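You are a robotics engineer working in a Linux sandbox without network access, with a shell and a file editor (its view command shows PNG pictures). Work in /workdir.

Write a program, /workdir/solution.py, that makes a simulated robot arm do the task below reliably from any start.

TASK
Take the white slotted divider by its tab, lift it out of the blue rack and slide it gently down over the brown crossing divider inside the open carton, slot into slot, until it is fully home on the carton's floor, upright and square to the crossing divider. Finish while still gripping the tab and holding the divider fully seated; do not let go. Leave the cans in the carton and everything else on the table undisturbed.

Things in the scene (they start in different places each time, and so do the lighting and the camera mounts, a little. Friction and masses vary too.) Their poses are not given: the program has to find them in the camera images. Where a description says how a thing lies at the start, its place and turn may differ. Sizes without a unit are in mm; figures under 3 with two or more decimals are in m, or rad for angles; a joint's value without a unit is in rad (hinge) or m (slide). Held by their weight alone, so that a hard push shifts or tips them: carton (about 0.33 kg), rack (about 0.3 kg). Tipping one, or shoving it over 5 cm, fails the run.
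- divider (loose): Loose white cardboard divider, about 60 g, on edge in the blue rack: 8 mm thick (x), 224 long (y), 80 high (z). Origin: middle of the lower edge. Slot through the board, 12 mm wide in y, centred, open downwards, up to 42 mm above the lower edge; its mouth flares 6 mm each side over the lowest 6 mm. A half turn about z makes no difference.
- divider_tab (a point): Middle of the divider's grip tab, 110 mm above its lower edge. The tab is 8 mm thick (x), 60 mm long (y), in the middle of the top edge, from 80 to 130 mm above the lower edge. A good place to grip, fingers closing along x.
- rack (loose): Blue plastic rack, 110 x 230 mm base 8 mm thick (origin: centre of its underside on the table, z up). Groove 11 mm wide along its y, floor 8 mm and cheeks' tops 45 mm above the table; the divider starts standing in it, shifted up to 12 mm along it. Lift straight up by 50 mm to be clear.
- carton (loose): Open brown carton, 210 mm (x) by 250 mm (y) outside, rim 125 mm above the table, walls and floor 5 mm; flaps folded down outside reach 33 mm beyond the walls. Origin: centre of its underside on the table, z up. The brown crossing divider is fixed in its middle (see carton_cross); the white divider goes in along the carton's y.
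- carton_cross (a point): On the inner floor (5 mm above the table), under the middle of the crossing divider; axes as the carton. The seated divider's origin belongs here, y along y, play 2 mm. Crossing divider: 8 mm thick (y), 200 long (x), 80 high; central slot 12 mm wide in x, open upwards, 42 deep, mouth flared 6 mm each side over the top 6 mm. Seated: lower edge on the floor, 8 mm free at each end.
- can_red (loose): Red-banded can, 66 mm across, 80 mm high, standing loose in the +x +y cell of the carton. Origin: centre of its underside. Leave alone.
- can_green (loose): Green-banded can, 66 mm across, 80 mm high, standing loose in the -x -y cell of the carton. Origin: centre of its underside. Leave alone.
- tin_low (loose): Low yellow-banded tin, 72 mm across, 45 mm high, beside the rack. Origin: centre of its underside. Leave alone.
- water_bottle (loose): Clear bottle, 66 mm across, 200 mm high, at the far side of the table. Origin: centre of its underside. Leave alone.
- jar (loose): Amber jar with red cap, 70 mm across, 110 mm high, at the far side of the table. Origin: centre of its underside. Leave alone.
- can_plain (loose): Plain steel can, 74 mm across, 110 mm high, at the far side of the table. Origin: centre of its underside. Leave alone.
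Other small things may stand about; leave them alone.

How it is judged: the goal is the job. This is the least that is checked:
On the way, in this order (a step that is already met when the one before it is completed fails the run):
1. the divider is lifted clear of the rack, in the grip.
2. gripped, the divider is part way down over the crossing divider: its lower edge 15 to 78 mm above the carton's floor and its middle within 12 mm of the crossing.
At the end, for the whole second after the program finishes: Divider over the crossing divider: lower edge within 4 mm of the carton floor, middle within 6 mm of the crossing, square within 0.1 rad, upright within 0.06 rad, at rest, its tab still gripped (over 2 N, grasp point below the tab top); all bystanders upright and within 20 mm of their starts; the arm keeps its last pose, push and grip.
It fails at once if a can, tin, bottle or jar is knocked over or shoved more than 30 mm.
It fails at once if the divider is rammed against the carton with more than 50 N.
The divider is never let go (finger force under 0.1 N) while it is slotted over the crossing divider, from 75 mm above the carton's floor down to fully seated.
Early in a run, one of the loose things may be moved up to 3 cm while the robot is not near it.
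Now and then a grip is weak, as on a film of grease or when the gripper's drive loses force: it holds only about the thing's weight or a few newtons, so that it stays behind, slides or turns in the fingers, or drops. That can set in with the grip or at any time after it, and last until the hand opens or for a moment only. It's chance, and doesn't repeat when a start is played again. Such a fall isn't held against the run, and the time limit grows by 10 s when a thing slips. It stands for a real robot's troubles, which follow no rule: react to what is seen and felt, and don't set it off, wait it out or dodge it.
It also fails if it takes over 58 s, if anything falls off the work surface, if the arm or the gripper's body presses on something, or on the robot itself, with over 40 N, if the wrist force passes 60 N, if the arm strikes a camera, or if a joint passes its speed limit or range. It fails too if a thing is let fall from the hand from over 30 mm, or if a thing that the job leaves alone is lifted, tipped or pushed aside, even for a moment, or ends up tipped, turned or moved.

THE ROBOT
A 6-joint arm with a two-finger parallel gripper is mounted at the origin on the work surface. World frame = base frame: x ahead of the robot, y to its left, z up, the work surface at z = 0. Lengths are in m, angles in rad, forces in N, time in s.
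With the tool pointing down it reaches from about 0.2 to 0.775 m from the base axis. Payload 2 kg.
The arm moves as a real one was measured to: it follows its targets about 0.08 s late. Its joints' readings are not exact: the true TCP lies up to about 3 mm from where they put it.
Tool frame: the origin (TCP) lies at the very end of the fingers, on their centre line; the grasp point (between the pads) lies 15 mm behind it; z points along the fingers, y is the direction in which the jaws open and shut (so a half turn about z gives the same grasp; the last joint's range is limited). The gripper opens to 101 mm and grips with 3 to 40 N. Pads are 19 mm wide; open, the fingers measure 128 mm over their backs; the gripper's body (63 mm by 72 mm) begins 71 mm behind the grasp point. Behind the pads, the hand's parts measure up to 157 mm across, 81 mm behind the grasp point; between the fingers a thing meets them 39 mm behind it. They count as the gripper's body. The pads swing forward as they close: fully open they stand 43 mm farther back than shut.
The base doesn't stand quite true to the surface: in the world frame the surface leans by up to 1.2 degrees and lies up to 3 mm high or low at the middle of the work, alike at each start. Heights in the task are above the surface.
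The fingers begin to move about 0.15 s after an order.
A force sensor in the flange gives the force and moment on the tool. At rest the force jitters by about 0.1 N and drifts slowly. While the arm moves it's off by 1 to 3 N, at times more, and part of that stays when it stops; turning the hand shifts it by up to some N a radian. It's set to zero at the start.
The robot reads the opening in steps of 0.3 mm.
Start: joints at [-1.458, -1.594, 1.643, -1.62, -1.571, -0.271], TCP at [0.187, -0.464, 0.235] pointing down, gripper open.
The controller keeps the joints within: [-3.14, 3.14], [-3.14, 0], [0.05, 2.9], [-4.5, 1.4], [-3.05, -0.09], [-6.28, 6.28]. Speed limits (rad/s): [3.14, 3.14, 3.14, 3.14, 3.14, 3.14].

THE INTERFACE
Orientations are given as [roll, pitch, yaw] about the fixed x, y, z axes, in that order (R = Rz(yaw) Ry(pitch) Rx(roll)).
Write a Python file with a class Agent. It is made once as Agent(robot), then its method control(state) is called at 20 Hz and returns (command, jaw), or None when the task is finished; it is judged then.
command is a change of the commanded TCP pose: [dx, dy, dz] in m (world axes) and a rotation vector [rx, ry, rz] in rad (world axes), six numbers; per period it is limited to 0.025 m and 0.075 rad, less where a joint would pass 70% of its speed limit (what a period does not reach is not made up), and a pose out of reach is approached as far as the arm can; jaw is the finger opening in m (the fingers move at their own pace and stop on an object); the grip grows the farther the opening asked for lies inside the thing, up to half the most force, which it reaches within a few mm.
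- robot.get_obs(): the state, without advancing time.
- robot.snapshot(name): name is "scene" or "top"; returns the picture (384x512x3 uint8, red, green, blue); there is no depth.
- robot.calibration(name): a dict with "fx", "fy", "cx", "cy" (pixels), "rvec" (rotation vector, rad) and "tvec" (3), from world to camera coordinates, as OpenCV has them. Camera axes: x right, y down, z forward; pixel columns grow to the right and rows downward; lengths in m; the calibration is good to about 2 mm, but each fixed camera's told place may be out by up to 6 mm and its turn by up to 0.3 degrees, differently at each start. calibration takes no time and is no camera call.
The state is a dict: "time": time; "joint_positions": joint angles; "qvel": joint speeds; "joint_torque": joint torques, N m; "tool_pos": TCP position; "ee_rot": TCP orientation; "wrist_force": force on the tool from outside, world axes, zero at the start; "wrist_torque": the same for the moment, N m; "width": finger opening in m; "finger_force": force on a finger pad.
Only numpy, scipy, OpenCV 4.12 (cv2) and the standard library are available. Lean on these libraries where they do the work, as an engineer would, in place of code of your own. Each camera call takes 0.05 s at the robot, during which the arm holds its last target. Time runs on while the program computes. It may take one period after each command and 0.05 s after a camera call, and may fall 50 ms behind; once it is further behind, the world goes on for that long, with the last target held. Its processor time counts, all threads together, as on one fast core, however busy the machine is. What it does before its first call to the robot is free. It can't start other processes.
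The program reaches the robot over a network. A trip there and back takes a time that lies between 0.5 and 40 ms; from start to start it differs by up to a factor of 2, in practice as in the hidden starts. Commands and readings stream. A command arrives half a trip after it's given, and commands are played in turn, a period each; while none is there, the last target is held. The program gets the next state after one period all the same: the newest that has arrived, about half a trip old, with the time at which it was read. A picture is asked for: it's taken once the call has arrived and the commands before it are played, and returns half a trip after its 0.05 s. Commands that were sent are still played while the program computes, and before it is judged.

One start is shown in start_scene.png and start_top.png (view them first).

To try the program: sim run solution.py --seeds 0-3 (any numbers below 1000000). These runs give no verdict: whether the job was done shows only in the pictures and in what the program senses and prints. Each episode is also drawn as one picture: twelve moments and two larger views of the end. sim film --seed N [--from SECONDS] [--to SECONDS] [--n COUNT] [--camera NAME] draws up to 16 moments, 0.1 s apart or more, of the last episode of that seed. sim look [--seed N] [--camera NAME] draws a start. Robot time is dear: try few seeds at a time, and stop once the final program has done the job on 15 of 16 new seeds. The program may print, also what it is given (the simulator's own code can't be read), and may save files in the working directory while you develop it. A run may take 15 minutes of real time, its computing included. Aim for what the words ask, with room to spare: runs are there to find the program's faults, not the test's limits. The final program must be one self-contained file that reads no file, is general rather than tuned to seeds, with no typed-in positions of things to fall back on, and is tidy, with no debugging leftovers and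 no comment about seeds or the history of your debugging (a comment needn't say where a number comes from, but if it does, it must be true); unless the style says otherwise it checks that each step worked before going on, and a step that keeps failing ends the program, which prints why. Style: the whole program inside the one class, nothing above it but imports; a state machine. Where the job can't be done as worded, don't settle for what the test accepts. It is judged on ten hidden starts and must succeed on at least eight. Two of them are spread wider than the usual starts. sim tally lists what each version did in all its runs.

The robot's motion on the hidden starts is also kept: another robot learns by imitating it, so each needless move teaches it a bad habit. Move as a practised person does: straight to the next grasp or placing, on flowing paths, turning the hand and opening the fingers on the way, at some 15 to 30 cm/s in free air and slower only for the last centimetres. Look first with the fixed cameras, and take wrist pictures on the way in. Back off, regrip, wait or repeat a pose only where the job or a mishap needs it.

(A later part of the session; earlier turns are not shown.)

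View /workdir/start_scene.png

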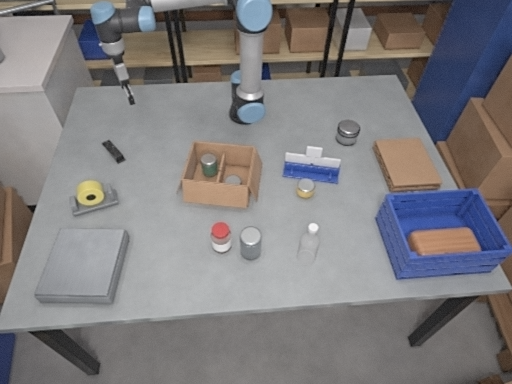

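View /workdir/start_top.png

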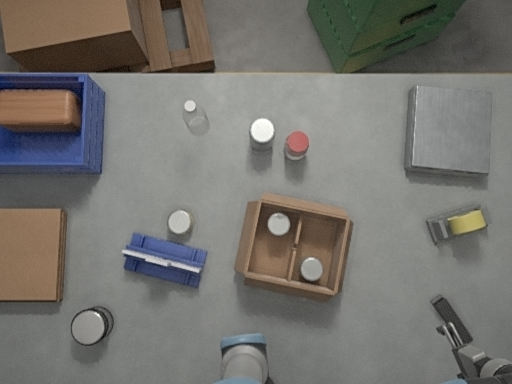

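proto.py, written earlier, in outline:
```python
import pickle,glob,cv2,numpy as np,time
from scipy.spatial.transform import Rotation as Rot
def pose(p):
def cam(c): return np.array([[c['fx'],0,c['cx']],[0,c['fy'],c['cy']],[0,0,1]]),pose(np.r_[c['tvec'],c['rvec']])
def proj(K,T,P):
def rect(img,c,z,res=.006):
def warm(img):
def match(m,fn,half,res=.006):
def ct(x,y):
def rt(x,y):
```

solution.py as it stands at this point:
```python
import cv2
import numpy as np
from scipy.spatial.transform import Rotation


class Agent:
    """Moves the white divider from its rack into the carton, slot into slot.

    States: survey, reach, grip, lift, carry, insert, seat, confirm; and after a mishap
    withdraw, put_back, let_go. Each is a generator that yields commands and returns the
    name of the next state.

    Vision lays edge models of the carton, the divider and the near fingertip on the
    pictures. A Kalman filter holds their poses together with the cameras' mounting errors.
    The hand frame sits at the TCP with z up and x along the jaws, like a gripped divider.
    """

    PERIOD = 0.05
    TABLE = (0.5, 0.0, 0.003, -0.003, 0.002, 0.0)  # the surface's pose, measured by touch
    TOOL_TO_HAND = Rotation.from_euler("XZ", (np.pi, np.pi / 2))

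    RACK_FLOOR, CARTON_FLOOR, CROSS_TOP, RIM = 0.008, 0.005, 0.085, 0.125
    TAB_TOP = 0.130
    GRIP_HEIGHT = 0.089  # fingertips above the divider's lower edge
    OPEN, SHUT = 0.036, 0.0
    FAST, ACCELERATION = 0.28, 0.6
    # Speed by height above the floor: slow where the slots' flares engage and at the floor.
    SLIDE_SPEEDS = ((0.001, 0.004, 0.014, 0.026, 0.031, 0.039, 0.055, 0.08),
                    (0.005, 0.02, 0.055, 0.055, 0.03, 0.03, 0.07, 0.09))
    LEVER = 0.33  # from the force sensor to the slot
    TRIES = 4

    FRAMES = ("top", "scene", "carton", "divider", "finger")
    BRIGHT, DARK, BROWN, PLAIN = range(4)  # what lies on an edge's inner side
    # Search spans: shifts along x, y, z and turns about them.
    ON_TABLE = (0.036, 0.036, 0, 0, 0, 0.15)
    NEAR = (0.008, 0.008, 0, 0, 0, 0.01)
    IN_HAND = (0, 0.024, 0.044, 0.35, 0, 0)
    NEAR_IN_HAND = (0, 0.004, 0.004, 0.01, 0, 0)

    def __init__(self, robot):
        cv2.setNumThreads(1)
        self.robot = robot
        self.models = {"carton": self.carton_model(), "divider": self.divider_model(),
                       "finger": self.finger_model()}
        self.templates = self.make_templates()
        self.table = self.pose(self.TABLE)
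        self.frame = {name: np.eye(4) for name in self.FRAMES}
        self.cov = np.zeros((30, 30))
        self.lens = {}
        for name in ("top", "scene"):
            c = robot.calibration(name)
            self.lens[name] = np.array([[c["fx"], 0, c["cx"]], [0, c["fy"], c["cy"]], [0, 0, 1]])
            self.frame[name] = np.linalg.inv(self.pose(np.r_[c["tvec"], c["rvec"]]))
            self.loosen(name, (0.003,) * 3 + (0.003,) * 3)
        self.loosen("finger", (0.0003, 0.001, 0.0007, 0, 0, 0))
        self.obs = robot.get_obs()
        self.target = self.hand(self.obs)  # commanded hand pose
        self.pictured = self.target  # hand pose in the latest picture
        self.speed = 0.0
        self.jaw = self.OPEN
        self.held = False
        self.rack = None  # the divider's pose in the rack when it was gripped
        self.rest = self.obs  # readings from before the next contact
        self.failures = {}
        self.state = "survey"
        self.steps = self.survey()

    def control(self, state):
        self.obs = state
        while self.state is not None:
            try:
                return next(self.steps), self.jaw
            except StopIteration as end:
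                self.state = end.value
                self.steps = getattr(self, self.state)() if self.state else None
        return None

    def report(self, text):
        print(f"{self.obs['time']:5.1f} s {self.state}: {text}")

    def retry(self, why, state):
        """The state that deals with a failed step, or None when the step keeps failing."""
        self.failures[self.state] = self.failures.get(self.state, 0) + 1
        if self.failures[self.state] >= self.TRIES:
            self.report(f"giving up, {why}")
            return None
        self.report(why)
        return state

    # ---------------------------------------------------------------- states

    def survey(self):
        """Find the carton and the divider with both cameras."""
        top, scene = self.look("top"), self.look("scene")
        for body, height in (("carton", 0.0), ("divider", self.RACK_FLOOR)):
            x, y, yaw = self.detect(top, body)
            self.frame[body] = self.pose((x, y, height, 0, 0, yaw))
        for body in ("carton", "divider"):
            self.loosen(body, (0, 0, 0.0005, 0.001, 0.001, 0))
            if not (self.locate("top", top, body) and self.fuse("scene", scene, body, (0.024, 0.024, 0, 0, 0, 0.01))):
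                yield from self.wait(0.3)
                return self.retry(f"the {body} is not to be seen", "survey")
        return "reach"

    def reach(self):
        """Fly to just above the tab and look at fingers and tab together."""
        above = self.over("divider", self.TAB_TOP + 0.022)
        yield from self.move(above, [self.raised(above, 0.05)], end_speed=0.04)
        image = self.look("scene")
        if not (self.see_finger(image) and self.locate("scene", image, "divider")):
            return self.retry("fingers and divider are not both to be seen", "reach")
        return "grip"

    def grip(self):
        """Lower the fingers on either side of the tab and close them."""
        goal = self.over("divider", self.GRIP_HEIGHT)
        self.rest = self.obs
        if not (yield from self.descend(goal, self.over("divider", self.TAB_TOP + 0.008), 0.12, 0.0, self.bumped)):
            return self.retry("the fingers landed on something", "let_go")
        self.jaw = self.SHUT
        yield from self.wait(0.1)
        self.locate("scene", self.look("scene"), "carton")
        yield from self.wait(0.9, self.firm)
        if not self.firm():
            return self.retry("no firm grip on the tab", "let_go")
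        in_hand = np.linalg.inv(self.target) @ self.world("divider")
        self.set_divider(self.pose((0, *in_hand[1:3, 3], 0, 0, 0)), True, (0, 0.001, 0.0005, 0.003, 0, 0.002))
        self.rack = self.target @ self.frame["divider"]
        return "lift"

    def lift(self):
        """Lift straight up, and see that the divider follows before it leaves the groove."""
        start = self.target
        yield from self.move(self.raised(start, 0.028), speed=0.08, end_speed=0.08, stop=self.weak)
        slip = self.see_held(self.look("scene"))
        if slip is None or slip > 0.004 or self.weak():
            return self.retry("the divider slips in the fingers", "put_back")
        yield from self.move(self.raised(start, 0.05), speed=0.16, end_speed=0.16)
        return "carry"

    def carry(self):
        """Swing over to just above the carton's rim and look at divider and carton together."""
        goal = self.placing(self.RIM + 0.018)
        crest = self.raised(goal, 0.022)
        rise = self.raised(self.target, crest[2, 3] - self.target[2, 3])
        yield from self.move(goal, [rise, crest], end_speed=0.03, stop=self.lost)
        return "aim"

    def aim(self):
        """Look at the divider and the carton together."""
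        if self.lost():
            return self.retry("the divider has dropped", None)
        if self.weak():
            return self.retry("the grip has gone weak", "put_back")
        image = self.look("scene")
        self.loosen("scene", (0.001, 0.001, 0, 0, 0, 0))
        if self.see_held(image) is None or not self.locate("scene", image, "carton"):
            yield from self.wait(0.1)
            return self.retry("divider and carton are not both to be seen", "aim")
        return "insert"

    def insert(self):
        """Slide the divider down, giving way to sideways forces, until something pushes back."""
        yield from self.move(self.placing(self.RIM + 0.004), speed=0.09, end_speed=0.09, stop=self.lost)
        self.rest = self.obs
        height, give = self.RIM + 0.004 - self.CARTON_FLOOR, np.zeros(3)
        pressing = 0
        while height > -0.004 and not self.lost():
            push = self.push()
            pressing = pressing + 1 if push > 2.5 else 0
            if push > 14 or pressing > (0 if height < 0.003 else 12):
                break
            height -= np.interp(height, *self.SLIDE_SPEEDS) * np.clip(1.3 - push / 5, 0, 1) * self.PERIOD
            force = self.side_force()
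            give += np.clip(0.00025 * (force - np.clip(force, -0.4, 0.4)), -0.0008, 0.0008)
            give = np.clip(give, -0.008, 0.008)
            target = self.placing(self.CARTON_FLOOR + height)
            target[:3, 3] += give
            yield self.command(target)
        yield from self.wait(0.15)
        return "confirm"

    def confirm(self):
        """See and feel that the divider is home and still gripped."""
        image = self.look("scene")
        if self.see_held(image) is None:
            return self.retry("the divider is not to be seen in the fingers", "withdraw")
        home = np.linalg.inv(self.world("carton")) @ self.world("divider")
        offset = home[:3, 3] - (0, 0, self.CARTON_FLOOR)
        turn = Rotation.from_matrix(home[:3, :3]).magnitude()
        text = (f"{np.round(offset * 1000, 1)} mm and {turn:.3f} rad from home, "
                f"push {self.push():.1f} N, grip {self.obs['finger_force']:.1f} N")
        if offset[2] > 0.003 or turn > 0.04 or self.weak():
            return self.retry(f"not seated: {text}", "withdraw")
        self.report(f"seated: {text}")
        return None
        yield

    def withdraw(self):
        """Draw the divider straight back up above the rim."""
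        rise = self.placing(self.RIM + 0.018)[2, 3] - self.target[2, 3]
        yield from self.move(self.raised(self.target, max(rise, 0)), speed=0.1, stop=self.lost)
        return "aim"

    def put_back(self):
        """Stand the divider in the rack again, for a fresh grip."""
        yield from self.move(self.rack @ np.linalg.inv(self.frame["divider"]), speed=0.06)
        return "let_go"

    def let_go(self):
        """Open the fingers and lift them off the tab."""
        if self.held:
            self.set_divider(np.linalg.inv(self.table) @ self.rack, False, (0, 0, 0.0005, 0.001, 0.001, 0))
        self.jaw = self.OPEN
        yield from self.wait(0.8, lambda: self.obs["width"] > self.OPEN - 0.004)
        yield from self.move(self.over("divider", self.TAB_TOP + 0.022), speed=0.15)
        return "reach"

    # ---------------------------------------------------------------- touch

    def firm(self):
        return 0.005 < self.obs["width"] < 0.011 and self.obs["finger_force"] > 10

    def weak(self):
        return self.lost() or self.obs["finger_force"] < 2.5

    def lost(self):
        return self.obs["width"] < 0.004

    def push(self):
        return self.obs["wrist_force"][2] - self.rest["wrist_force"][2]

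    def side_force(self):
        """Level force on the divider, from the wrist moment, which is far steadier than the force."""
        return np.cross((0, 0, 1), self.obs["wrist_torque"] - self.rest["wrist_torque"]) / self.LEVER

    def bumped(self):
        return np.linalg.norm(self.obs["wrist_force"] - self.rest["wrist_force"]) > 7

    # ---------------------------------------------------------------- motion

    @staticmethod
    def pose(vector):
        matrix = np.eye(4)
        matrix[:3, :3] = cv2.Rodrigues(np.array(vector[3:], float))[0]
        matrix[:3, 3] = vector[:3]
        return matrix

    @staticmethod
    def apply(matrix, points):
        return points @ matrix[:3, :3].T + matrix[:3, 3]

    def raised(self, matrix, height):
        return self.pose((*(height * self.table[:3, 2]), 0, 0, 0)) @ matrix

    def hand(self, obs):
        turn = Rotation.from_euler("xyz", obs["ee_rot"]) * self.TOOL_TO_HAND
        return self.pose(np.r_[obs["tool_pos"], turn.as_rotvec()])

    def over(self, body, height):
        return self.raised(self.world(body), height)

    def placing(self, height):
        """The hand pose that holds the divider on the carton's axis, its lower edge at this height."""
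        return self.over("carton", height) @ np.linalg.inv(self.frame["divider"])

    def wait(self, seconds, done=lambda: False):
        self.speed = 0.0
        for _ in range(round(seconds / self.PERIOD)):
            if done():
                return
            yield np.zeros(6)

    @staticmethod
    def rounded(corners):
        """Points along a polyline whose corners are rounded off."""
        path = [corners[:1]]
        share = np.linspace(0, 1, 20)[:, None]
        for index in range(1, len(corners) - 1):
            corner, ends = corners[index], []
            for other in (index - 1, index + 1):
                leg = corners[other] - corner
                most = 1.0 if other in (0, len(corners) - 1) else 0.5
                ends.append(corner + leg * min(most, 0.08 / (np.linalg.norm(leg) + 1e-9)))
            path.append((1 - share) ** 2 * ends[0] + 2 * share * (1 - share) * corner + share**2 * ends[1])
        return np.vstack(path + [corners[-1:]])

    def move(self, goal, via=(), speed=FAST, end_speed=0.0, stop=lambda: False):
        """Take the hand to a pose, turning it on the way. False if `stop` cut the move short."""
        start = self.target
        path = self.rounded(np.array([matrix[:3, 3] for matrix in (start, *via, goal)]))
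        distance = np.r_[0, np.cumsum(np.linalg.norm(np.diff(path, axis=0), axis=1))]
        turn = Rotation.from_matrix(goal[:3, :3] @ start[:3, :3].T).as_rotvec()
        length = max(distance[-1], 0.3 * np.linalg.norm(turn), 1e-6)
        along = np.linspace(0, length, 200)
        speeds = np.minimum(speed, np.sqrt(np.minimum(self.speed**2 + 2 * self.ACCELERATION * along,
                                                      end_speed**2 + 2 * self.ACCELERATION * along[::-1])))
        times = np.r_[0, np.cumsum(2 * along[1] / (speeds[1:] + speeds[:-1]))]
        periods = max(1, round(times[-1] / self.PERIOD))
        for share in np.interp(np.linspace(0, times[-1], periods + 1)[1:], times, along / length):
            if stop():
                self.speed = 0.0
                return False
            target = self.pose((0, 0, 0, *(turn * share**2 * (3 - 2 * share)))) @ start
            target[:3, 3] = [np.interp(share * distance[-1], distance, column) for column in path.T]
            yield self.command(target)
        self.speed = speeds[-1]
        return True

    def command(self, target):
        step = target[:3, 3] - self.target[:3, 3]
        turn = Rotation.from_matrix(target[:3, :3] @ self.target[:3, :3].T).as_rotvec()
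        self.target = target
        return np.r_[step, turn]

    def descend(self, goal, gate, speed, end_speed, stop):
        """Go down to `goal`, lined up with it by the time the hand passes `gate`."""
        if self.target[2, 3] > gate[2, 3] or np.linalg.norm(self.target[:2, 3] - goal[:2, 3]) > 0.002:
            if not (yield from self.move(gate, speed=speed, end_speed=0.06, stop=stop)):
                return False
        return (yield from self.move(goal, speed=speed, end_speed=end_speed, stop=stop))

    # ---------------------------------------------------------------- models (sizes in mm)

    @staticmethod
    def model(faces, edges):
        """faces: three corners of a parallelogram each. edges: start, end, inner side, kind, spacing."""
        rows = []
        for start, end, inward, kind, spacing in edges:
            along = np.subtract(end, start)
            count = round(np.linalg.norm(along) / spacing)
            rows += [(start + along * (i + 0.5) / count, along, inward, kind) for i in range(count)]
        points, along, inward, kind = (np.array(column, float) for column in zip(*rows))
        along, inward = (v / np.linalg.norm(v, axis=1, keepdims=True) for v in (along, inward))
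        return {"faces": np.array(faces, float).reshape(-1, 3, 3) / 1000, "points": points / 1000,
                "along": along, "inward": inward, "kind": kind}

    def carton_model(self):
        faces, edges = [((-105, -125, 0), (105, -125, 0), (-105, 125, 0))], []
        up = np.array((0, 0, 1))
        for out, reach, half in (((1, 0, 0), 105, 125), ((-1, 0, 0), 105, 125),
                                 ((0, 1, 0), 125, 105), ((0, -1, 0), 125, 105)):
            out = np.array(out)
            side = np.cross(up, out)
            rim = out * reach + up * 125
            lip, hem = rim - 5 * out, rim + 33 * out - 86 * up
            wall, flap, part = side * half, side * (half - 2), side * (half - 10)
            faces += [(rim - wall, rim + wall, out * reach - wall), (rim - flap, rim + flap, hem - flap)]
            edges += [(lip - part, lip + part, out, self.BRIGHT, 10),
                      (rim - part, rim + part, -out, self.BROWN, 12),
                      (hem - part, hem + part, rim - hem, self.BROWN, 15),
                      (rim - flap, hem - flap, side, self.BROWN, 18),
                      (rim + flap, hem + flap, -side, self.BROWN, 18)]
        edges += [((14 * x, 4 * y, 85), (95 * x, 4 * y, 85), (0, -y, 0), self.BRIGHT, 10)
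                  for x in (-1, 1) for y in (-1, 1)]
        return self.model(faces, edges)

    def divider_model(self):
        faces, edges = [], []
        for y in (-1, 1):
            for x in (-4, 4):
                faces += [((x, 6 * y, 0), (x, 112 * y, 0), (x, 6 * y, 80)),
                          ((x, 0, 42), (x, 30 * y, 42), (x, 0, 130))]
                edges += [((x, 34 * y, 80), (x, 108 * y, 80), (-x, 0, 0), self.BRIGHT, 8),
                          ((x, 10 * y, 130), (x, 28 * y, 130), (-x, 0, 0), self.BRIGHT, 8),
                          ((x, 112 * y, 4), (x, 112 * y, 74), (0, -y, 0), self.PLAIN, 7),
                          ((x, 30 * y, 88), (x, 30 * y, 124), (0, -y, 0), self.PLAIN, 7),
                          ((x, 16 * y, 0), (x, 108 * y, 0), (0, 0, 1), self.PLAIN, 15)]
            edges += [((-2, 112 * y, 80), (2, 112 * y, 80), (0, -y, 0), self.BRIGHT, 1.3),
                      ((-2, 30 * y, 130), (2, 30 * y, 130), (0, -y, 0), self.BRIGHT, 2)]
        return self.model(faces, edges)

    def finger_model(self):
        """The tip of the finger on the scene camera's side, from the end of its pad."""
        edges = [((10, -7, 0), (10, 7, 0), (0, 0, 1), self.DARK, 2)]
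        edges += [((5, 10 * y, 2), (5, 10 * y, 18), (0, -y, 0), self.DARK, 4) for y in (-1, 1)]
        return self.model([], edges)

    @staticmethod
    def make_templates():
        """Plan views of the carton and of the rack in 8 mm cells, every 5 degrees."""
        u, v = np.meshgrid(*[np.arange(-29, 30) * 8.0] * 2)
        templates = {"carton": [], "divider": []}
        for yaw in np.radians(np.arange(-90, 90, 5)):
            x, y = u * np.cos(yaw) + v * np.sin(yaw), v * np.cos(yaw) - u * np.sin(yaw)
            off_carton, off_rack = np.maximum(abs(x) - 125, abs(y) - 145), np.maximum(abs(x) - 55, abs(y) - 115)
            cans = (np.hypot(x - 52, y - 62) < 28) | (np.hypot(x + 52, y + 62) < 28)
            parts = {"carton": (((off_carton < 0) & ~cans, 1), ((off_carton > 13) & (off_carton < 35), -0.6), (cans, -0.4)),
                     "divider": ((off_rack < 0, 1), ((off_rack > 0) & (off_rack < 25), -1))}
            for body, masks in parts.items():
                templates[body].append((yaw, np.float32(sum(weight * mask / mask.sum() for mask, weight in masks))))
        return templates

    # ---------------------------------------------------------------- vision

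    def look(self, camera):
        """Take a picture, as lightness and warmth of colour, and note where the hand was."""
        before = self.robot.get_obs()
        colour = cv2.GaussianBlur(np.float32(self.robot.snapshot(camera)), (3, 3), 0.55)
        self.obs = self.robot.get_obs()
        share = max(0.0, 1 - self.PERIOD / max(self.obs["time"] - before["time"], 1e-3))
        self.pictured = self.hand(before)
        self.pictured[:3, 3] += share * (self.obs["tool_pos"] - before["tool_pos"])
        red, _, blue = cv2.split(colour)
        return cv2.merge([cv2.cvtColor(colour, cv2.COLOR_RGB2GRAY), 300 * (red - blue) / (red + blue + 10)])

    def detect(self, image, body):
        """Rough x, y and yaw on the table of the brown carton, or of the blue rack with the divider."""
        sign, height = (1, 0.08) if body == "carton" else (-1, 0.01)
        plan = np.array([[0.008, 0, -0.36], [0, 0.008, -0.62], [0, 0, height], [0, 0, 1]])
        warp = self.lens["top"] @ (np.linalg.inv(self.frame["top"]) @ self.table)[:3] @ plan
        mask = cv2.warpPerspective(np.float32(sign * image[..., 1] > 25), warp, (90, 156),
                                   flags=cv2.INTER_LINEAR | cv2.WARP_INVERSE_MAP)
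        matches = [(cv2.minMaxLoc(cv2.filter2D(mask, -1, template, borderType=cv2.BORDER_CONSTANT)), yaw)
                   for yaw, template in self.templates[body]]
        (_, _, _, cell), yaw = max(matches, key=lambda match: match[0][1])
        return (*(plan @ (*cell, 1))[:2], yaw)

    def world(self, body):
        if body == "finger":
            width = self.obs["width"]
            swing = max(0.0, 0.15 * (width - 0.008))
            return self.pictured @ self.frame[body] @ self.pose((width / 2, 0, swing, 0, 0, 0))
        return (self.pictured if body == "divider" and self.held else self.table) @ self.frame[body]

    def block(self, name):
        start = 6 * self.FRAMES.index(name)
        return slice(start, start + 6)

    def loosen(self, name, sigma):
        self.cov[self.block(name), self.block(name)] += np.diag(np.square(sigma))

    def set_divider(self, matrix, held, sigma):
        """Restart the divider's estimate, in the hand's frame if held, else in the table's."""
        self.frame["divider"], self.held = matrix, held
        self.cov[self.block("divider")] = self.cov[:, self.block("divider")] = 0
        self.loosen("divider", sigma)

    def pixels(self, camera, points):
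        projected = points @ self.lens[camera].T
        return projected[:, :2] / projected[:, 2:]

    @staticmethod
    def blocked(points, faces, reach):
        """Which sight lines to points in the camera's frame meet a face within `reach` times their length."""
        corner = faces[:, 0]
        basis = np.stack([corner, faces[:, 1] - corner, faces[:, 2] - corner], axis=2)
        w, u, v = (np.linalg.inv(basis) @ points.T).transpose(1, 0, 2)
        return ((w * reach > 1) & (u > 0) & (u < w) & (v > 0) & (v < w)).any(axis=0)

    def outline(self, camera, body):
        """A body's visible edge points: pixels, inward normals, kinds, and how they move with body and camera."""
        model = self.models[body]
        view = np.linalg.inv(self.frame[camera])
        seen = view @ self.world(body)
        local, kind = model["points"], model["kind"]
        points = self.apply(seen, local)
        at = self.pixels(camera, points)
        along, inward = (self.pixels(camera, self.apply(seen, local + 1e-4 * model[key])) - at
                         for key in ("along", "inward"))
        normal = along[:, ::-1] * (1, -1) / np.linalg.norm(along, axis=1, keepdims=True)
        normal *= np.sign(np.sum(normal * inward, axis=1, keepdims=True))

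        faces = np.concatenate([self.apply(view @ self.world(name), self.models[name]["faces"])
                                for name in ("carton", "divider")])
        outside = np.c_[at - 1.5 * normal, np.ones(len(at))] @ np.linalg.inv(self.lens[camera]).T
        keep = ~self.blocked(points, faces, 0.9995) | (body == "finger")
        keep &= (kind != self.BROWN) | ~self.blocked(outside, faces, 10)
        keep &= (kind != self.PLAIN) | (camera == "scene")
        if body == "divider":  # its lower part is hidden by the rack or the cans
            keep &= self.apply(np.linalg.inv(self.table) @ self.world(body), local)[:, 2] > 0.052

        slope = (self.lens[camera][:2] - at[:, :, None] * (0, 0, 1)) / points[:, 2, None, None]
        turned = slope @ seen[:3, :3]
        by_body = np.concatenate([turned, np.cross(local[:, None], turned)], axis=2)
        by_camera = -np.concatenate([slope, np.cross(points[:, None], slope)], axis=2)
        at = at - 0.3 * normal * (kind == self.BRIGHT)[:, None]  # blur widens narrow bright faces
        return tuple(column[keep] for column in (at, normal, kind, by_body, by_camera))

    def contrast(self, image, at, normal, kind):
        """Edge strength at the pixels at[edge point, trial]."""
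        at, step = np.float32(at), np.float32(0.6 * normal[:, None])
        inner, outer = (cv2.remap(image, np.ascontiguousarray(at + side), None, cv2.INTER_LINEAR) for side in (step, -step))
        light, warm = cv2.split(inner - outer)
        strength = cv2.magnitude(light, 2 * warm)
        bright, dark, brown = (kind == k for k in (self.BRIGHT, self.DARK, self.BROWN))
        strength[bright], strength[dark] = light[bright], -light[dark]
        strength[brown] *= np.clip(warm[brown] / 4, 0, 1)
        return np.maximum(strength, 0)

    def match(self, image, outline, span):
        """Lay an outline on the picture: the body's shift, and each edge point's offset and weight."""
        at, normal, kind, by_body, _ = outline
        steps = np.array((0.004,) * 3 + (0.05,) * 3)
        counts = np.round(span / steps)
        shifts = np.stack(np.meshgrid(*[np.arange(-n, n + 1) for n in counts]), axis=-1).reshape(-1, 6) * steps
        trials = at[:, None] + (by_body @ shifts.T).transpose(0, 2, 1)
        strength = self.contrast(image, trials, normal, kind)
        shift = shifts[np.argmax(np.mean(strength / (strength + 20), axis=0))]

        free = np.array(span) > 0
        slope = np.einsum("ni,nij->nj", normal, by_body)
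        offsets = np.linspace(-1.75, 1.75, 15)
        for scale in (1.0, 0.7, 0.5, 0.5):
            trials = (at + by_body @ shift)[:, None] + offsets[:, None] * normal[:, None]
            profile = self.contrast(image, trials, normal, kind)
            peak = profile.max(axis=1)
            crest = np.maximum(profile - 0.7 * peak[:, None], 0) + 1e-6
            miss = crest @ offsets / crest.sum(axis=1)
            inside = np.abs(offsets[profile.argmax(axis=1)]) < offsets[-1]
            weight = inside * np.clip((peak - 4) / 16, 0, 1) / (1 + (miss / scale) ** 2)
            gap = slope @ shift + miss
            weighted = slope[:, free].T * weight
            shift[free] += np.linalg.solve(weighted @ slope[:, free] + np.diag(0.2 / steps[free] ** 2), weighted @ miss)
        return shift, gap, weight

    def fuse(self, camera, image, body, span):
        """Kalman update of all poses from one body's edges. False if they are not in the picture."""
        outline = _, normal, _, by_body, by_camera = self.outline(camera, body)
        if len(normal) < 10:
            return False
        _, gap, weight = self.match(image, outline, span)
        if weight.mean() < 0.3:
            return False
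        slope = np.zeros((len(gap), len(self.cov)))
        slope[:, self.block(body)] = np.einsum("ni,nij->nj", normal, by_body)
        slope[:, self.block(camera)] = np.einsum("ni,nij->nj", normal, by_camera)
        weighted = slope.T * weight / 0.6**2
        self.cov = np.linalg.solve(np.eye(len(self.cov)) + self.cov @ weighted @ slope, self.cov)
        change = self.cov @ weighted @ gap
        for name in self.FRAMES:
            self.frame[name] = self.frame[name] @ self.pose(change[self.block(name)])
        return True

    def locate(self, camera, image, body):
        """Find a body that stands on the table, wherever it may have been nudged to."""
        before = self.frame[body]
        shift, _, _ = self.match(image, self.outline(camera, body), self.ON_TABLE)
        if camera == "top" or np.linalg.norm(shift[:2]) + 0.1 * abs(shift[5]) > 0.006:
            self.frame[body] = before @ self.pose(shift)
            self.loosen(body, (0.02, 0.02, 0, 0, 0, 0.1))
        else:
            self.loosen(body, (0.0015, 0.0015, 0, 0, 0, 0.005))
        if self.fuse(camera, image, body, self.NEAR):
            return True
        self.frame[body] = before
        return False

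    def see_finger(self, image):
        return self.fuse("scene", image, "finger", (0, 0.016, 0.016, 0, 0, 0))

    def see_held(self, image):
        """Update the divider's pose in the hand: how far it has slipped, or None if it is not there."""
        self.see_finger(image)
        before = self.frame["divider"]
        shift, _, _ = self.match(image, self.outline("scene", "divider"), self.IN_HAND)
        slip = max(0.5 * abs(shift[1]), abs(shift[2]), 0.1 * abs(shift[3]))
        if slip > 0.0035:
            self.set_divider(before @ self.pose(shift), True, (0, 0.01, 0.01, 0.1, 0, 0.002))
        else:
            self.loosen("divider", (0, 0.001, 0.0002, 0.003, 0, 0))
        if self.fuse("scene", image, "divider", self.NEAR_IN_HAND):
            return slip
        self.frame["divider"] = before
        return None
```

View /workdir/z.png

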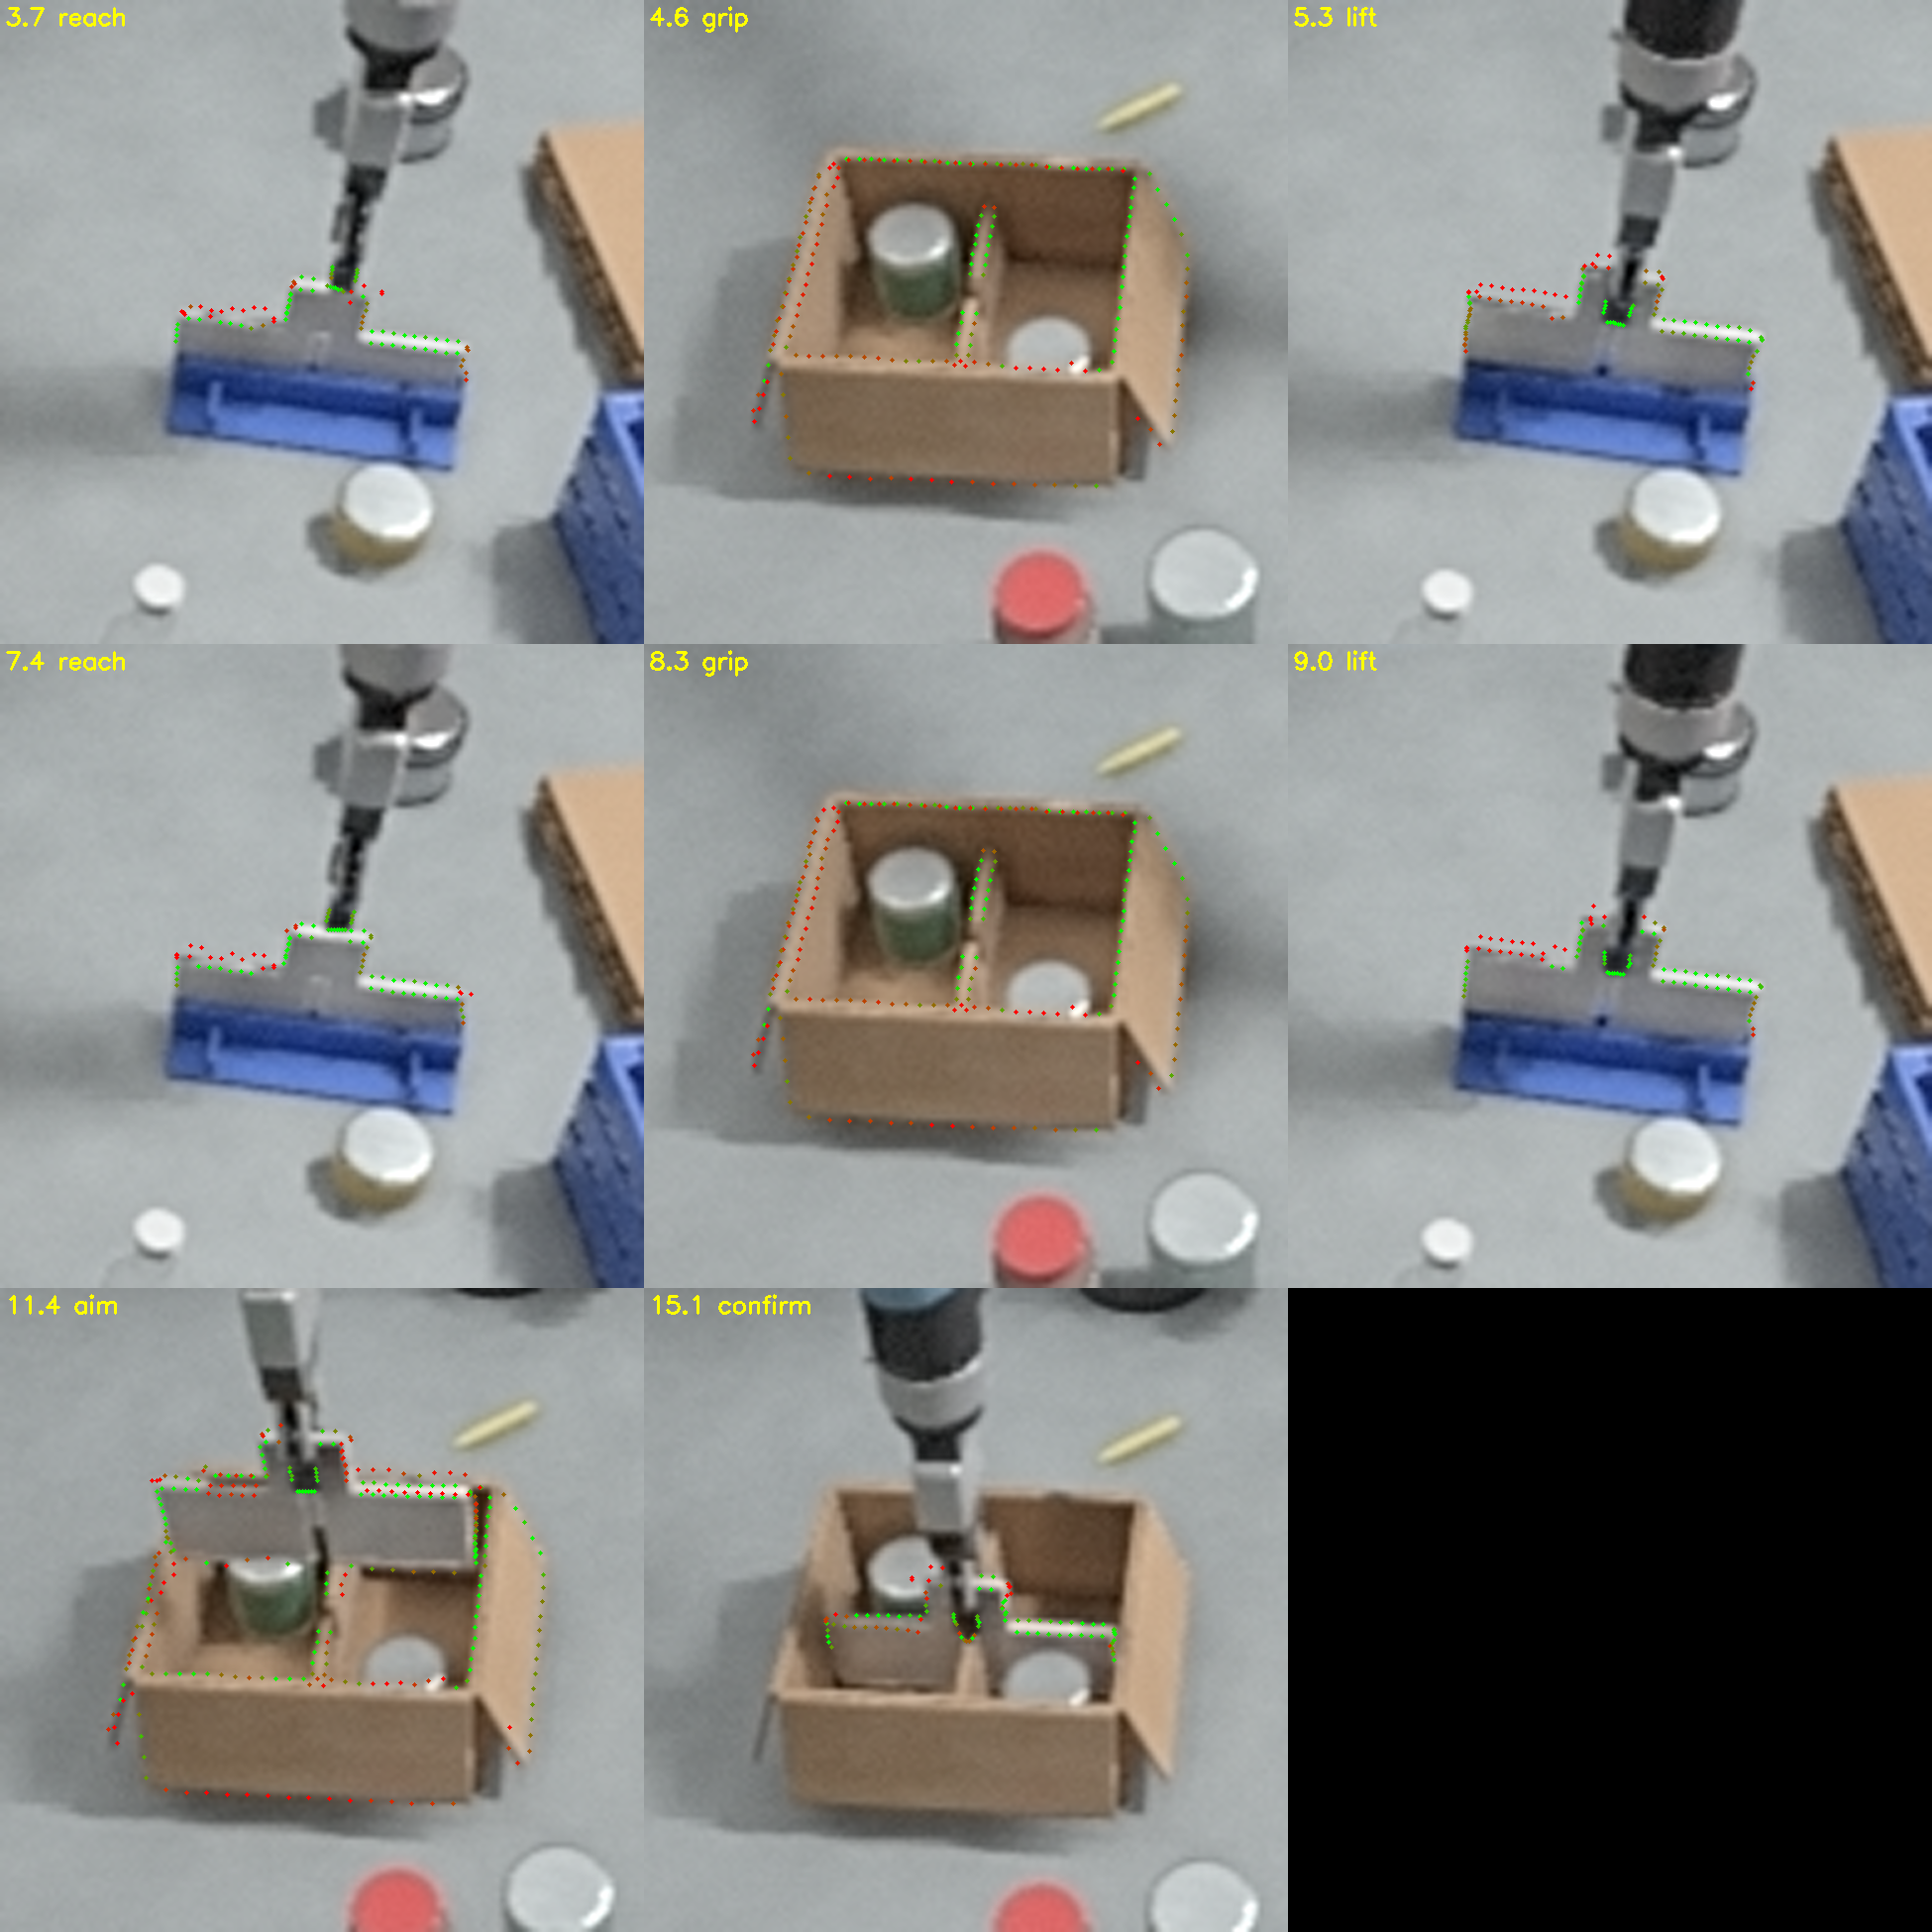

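```bash
cd /workdir; cat > replay.py <<'E'
import sys,pickle,glob,cv2,numpy as np,io,contextlib
np.set_printoptions(precision=1,suppress=True,linewidth=220)
RUNS=[(f,)+pickle.load(open(f,'rb')) for f in sorted(glob.glob('runs/*.pkl'))]
RUNS=[r for r in RUNS if 'pictured' in r[1][0]]
class Fake:
    def __init__(s,cal,shot):s.cal=cal;s.shot=shot
    def calibration(s,n):return s.cal[n]
    def get_obs(s):return s.shot['obs']
    def snapshot(s,n):return s.shot['im']
def load(subs=()):
    src=open('solution.py').read()
    for a,b in subs:
        assert a in src,a
        src=src.replace(a,b)
    g={};exec(src,g);return g['Agent']
def start(A,shots,cal):
    r=Fake(cal,shots[0]);a=A(r);lk=a.look
    def see(s):
        r.shot=s;im=lk(s['cam']);a.pictured=s['pictured'];a.target=s['target'];return im
    it=iter(shots);a.look=lambda c:see(next(it))
    try:next(a.survey());print('survey failed')
    except StopIteration:pass
    return a,see
def run(A,verbose=False):
    out=[]
    for f,shots,log,cal in RUNS:
        a,see=start(A,shots,cal);row=np.full(9,np.nan)
        for k,s in enumerate(shots[2:],2):
            im=see(s)
            if s['state'] in('reach','sight'):
                if a.held:a.set_divider(np.linalg.inv(a.table)@a.rack,False,(0,0,.0005,.001,.001,0))
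                assert a.see_finger(im) and a.locate('scene',im,'divider')
            elif s['state']=='grip':
                a.locate('scene',im,'carton');G=np.linalg.inv(s['target'])@a.world('divider');gx=G[0,3]
                a.set_divider(a.pose((0,*G[1:3,3],0,0,0)),True,(0,.001,.0005,.003,0,.002));a.rack=s['target']@a.frame['divider']
            elif s['state']=='lift':
                sh=a.match(im,a.outline('scene','divider'),a.NEAR_IN_HAND)[0];row[0]=sh[2]*1e3
                sl=a.see_held(im);row[1]=np.nan if sl is None else sl*1e3
            elif s['state']=='aim':
                a.loosen('scene',(.001,.001,0,0,0,0));sl=a.see_held(im);row[2]=np.nan if sl is None else sl*1e3;assert a.locate('scene',im,'carton')
                if cal.get('truth') is not None and log[-1][0]['finger_force']>16:
                    E=np.linalg.inv(cal['truth'])@a.placing(.005);row[3:6]=E[:3,3]*1e3
                row[6]=np.arctan2(a.frame['divider'][2,1],a.frame['divider'][1,1])*1e3
            elif s['state']=='confirm':
                sl=a.see_held(im);row[7]=np.nan if sl is None else sl*1e3
                row[8]=(np.linalg.inv(a.world('carton'))@a.world('divider'))[2,3]*1e3-5
        out.append(row)
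        if verbose:
            L=[l[0] for l in log];i=next(i for i,l in enumerate(L) if l['finger_force']>5)
            print(f[-9:-4],row,'close moment',np.array([l['wrist_torque'][1]-L[i-4]['wrist_torque'][1] for l in L[i-1:i+3]])*100)
    out=np.array(out);print('mean',np.nanmean(out,0),'std',np.nanstd(out,0),'max',np.nanmax(abs(out),0))
if __name__=='__main__':
    print('liftres slipL slipA ex ey ez roll slipC zC')
    run(load(),True)
E
python3 replay.py; cat > r2.py <<'E'
from replay import *
G=("cv2.cvtColor(colour, cv2.COLOR_RGB2GRAY), 300","150*(cv2.cvtColor(colour, cv2.COLOR_RGB2GRAY)/150)**%s/%s, 300")
for g in (1,1.5,2.2):
  for b in ('0.3','0.15'):
    print(g,b,end=' ');run(load([(G[0],G[1]%(g,g)),("at - 0.3 *","at - %s *"%b)]))
# rack shift, first scene picture against the one above the carton
for f,shots,log,cal in RUNS:
    a,see=start(load(),shots,cal);P=a.apply(np.linalg.inv(a.frame['scene'])@a.world('divider'),np.array([[.035,-.09,0],[.035,.09,0]]))
    o=[]
    for u in a.pixels('scene',P):
        A,B=[cv2.getRectSubPix(s['im'],(22,12),tuple(u))[...,0].astype(np.float32)/cv2.getRectSubPix(s['im'],(22,12),tuple(u))[...,2] for s in (shots[1],shots[-1])]
        try:o+=list(cv2.findTransformECC(A.astype(np.float32),B.astype(np.float32),np.eye(2,3,dtype=np.float32),cv2.MOTION_TRANSLATION,(3,50,1e-4),None,1)[1][:,2]*(3.9,5.4))
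        except Exception:pass
    print(f[-9:-4],np.array(o))
E
python3 r2.py
python3 - <<'E'
import sys;sys.path.insert(0,'/workdir')
import os;os.chdir('/workdir')
from proto import *
for i,(u,v) in {0:(208,101),1:(184,112),2:(187,113),3:(202,118),4:(210,118),5:(213,103),6:(211,123),7:(196,110),8:(200,122),9:(205,126),10:(181,121),11:(215,126),12:(183,110),13:(211,103),14:(202,101),15:(210,103)}.items():
    K,T=cam(D[i]['top_cal']);C=np.linalg.inv(T);d=C[:3,:3]@np.linalg.inv(K)@(u,v,1);print((C[:3,3]+d*(.2-C[2,3])/d[2]).round(3)[:2],end=' ')
E
```

```text
liftres slipL slipA ex ey ez roll slipC zC
16601 [ 1.3  1.1  1.1 -0.5  0.4  0.4 -1.2  1.2 -0.2] close moment [ 0.6 24.8 -7.5 -0.8]
16594 [-3.7  3.   1.7  1.6 -0.7  0.5 -1.8  1.6 -0.2] close moment [ -1.9 168.1   0.4  -1.7]
16596 [ 1.9  1.9  0.6  1.6 -0.2  0.2 -0.9  0.7 -0. ] close moment [ -0.5  39.2  -9.  -10.1]
16597 [-0.   0.4  1.5 -1.3 -0.8  0.1 -0.6  1.4  0.2] close moment [ 0.5 -0.5  1.7  3.8]
17739 [-3.5  2.4  1.5  1.  -0.5  0.6  2.2  0.9 -0.6] close moment [  0.1 -19.3  -4.   -0.4]
17742 [-1.5  0.4  1.4  1.2  0.6  0.3 -0.6  2.   0.6] close moment [-2.3 -4.8 -6.2 -1.5]
17768 [-1.4  1.   1.2  0.5  0.6 -0.1  1.8  0.7  0.2] close moment [  0.4 -10.6  -5.8   2.2]
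17821 [-0.   0.6  0.9  nan  nan  nan -2.   4.3  0.3] close moment [ 0.8  2.3 -0.1  1.8]
19307 [-2.4  0.9  0.9 -1.2  0.4 -0.4  1.5  1.   0.8] close moment [-0.6 15.7 -0.6  0.4]
19310 [-2.6  1.9  1.  -1.7  0.2  0.1 -2.   2.2 -0.1] close moment [ 0.8  7.4 -5.   2.4]
19948 [-0.4  1.7  2.   0.6  0.8 -0.2  1.9  1.1  0.5] close moment [  2.1 -16.   -1.8   1.1]
19414 [-1.1  1.   2.5  nan  nan  nan  4.7  4.1  0.1] close moment [12.3  8.2 -4.   0.9]
mean [-1.1  1.3  1.4  0.2  0.1  0.1  0.3  1.8  0.1] std [1.7 0.8 0.5 1.2 0.5 0.3 2.  1.2 0.4] max [3.7 3.  2.5 1.7 0.8 0.6 4.7 4.3 0.8]
1 0.3 mean [-1.1  1.3  1.4  0.2  0.1  0.1  0.3  1.8  0.1] std [1.7 0.8 0.5 1.2 0.5 0.3 2.  1.2 0.4] max [3.7 3.  2.5 1.7 0.8 0.6 4.7 4.3 0.8]
1 0.15 mean [-0.9  1.4  1.3 -0.4  0.1 -0.  -0.1  1.8  0.3] std [1.6 0.7 0.5 1.2 0.9 0.3 2.1 1.2 0.4] max [3.5 2.9 2.8 2.1 1.3 0.5 3.6 4.4 0.9]
1.5 0.3 mean [-0.6  1.5  1.9  0.4  0.2  0.2  0.6  1.7  0.4] std [1.8 1.1 1.1 1.3 0.4 0.8 2.4 1.1 0.7] max [3.5 4.6 4.3 2.6 0.8 2.5 5.2 4.1 1.9]
1.5 0.15 mean [-0.5  1.5  1.8 -0.7  0.2  0.1  0.5  1.7  0.6] std [1.7 1.2 1.1 1.8 0.6 0.7 2.4 1.2 0.7] max [3.4 4.9 4.3 4.2 0.9 2.  5.  4.4 2.4]
2.2 0.3 mean [-0.2  2.3  1.9  0.4  0.3  0.1  2.   1.7 -0.1] std [2.2 1.2 1.1 1.5 0.3 0.5 6.8 1.1 1.4] max [ 4.   4.7  4.5  3.5  0.9  1.  23.3  4.2  4.3]
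2.2 0.15 mean [-0.1  2.2  1.8 -0.6  0.3 -0.   1.9  1.7  0.1] std [2.1 1.2 1.2 2.  0.5 0.5 6.6 1.2 1.5] max [ 3.5  4.5  4.4  4.7  1.3  1.  22.7  4.6  4.2]
16601 [ 0.6  0.1 -0.9 -1.8]
16594 [ 0.5  1.  -0.9  0.5]
16596 [-0.  -0.7 -0.3 -0.5]
16597 [-0.4 -1.4  0.1  0.2]
17739 [ 0.4  0.3 -0.4 -0.4]
17742 [-0.3 -5.9  0.3  0.1]
17768 [-0.2  0.  -0.1 -1.2]
17821 [ 0.1  0.1 -1.3  0.4]
19307 [-0.6 -5.1  0.5 -2.4]
19310 [-0.2  0.1 -0.  -0.3]
19948 [ 0.  -0.  -0.3 -0.2]
19414 [-0.   0.7 -0.8  0.5]
[0.8   0.139] [0.788 0.169] [0.788 0.177] [0.775 0.133] [0.763 0.13 ] [0.804 0.096] [0.761 0.099] [0.796 0.163] [0.739 0.132] [0.745 0.115] [0.778 0.185] [0.749 0.109] [0.791 0.181] [0.815 0.111] [0.794 0.134] [0.801 0.133]
```

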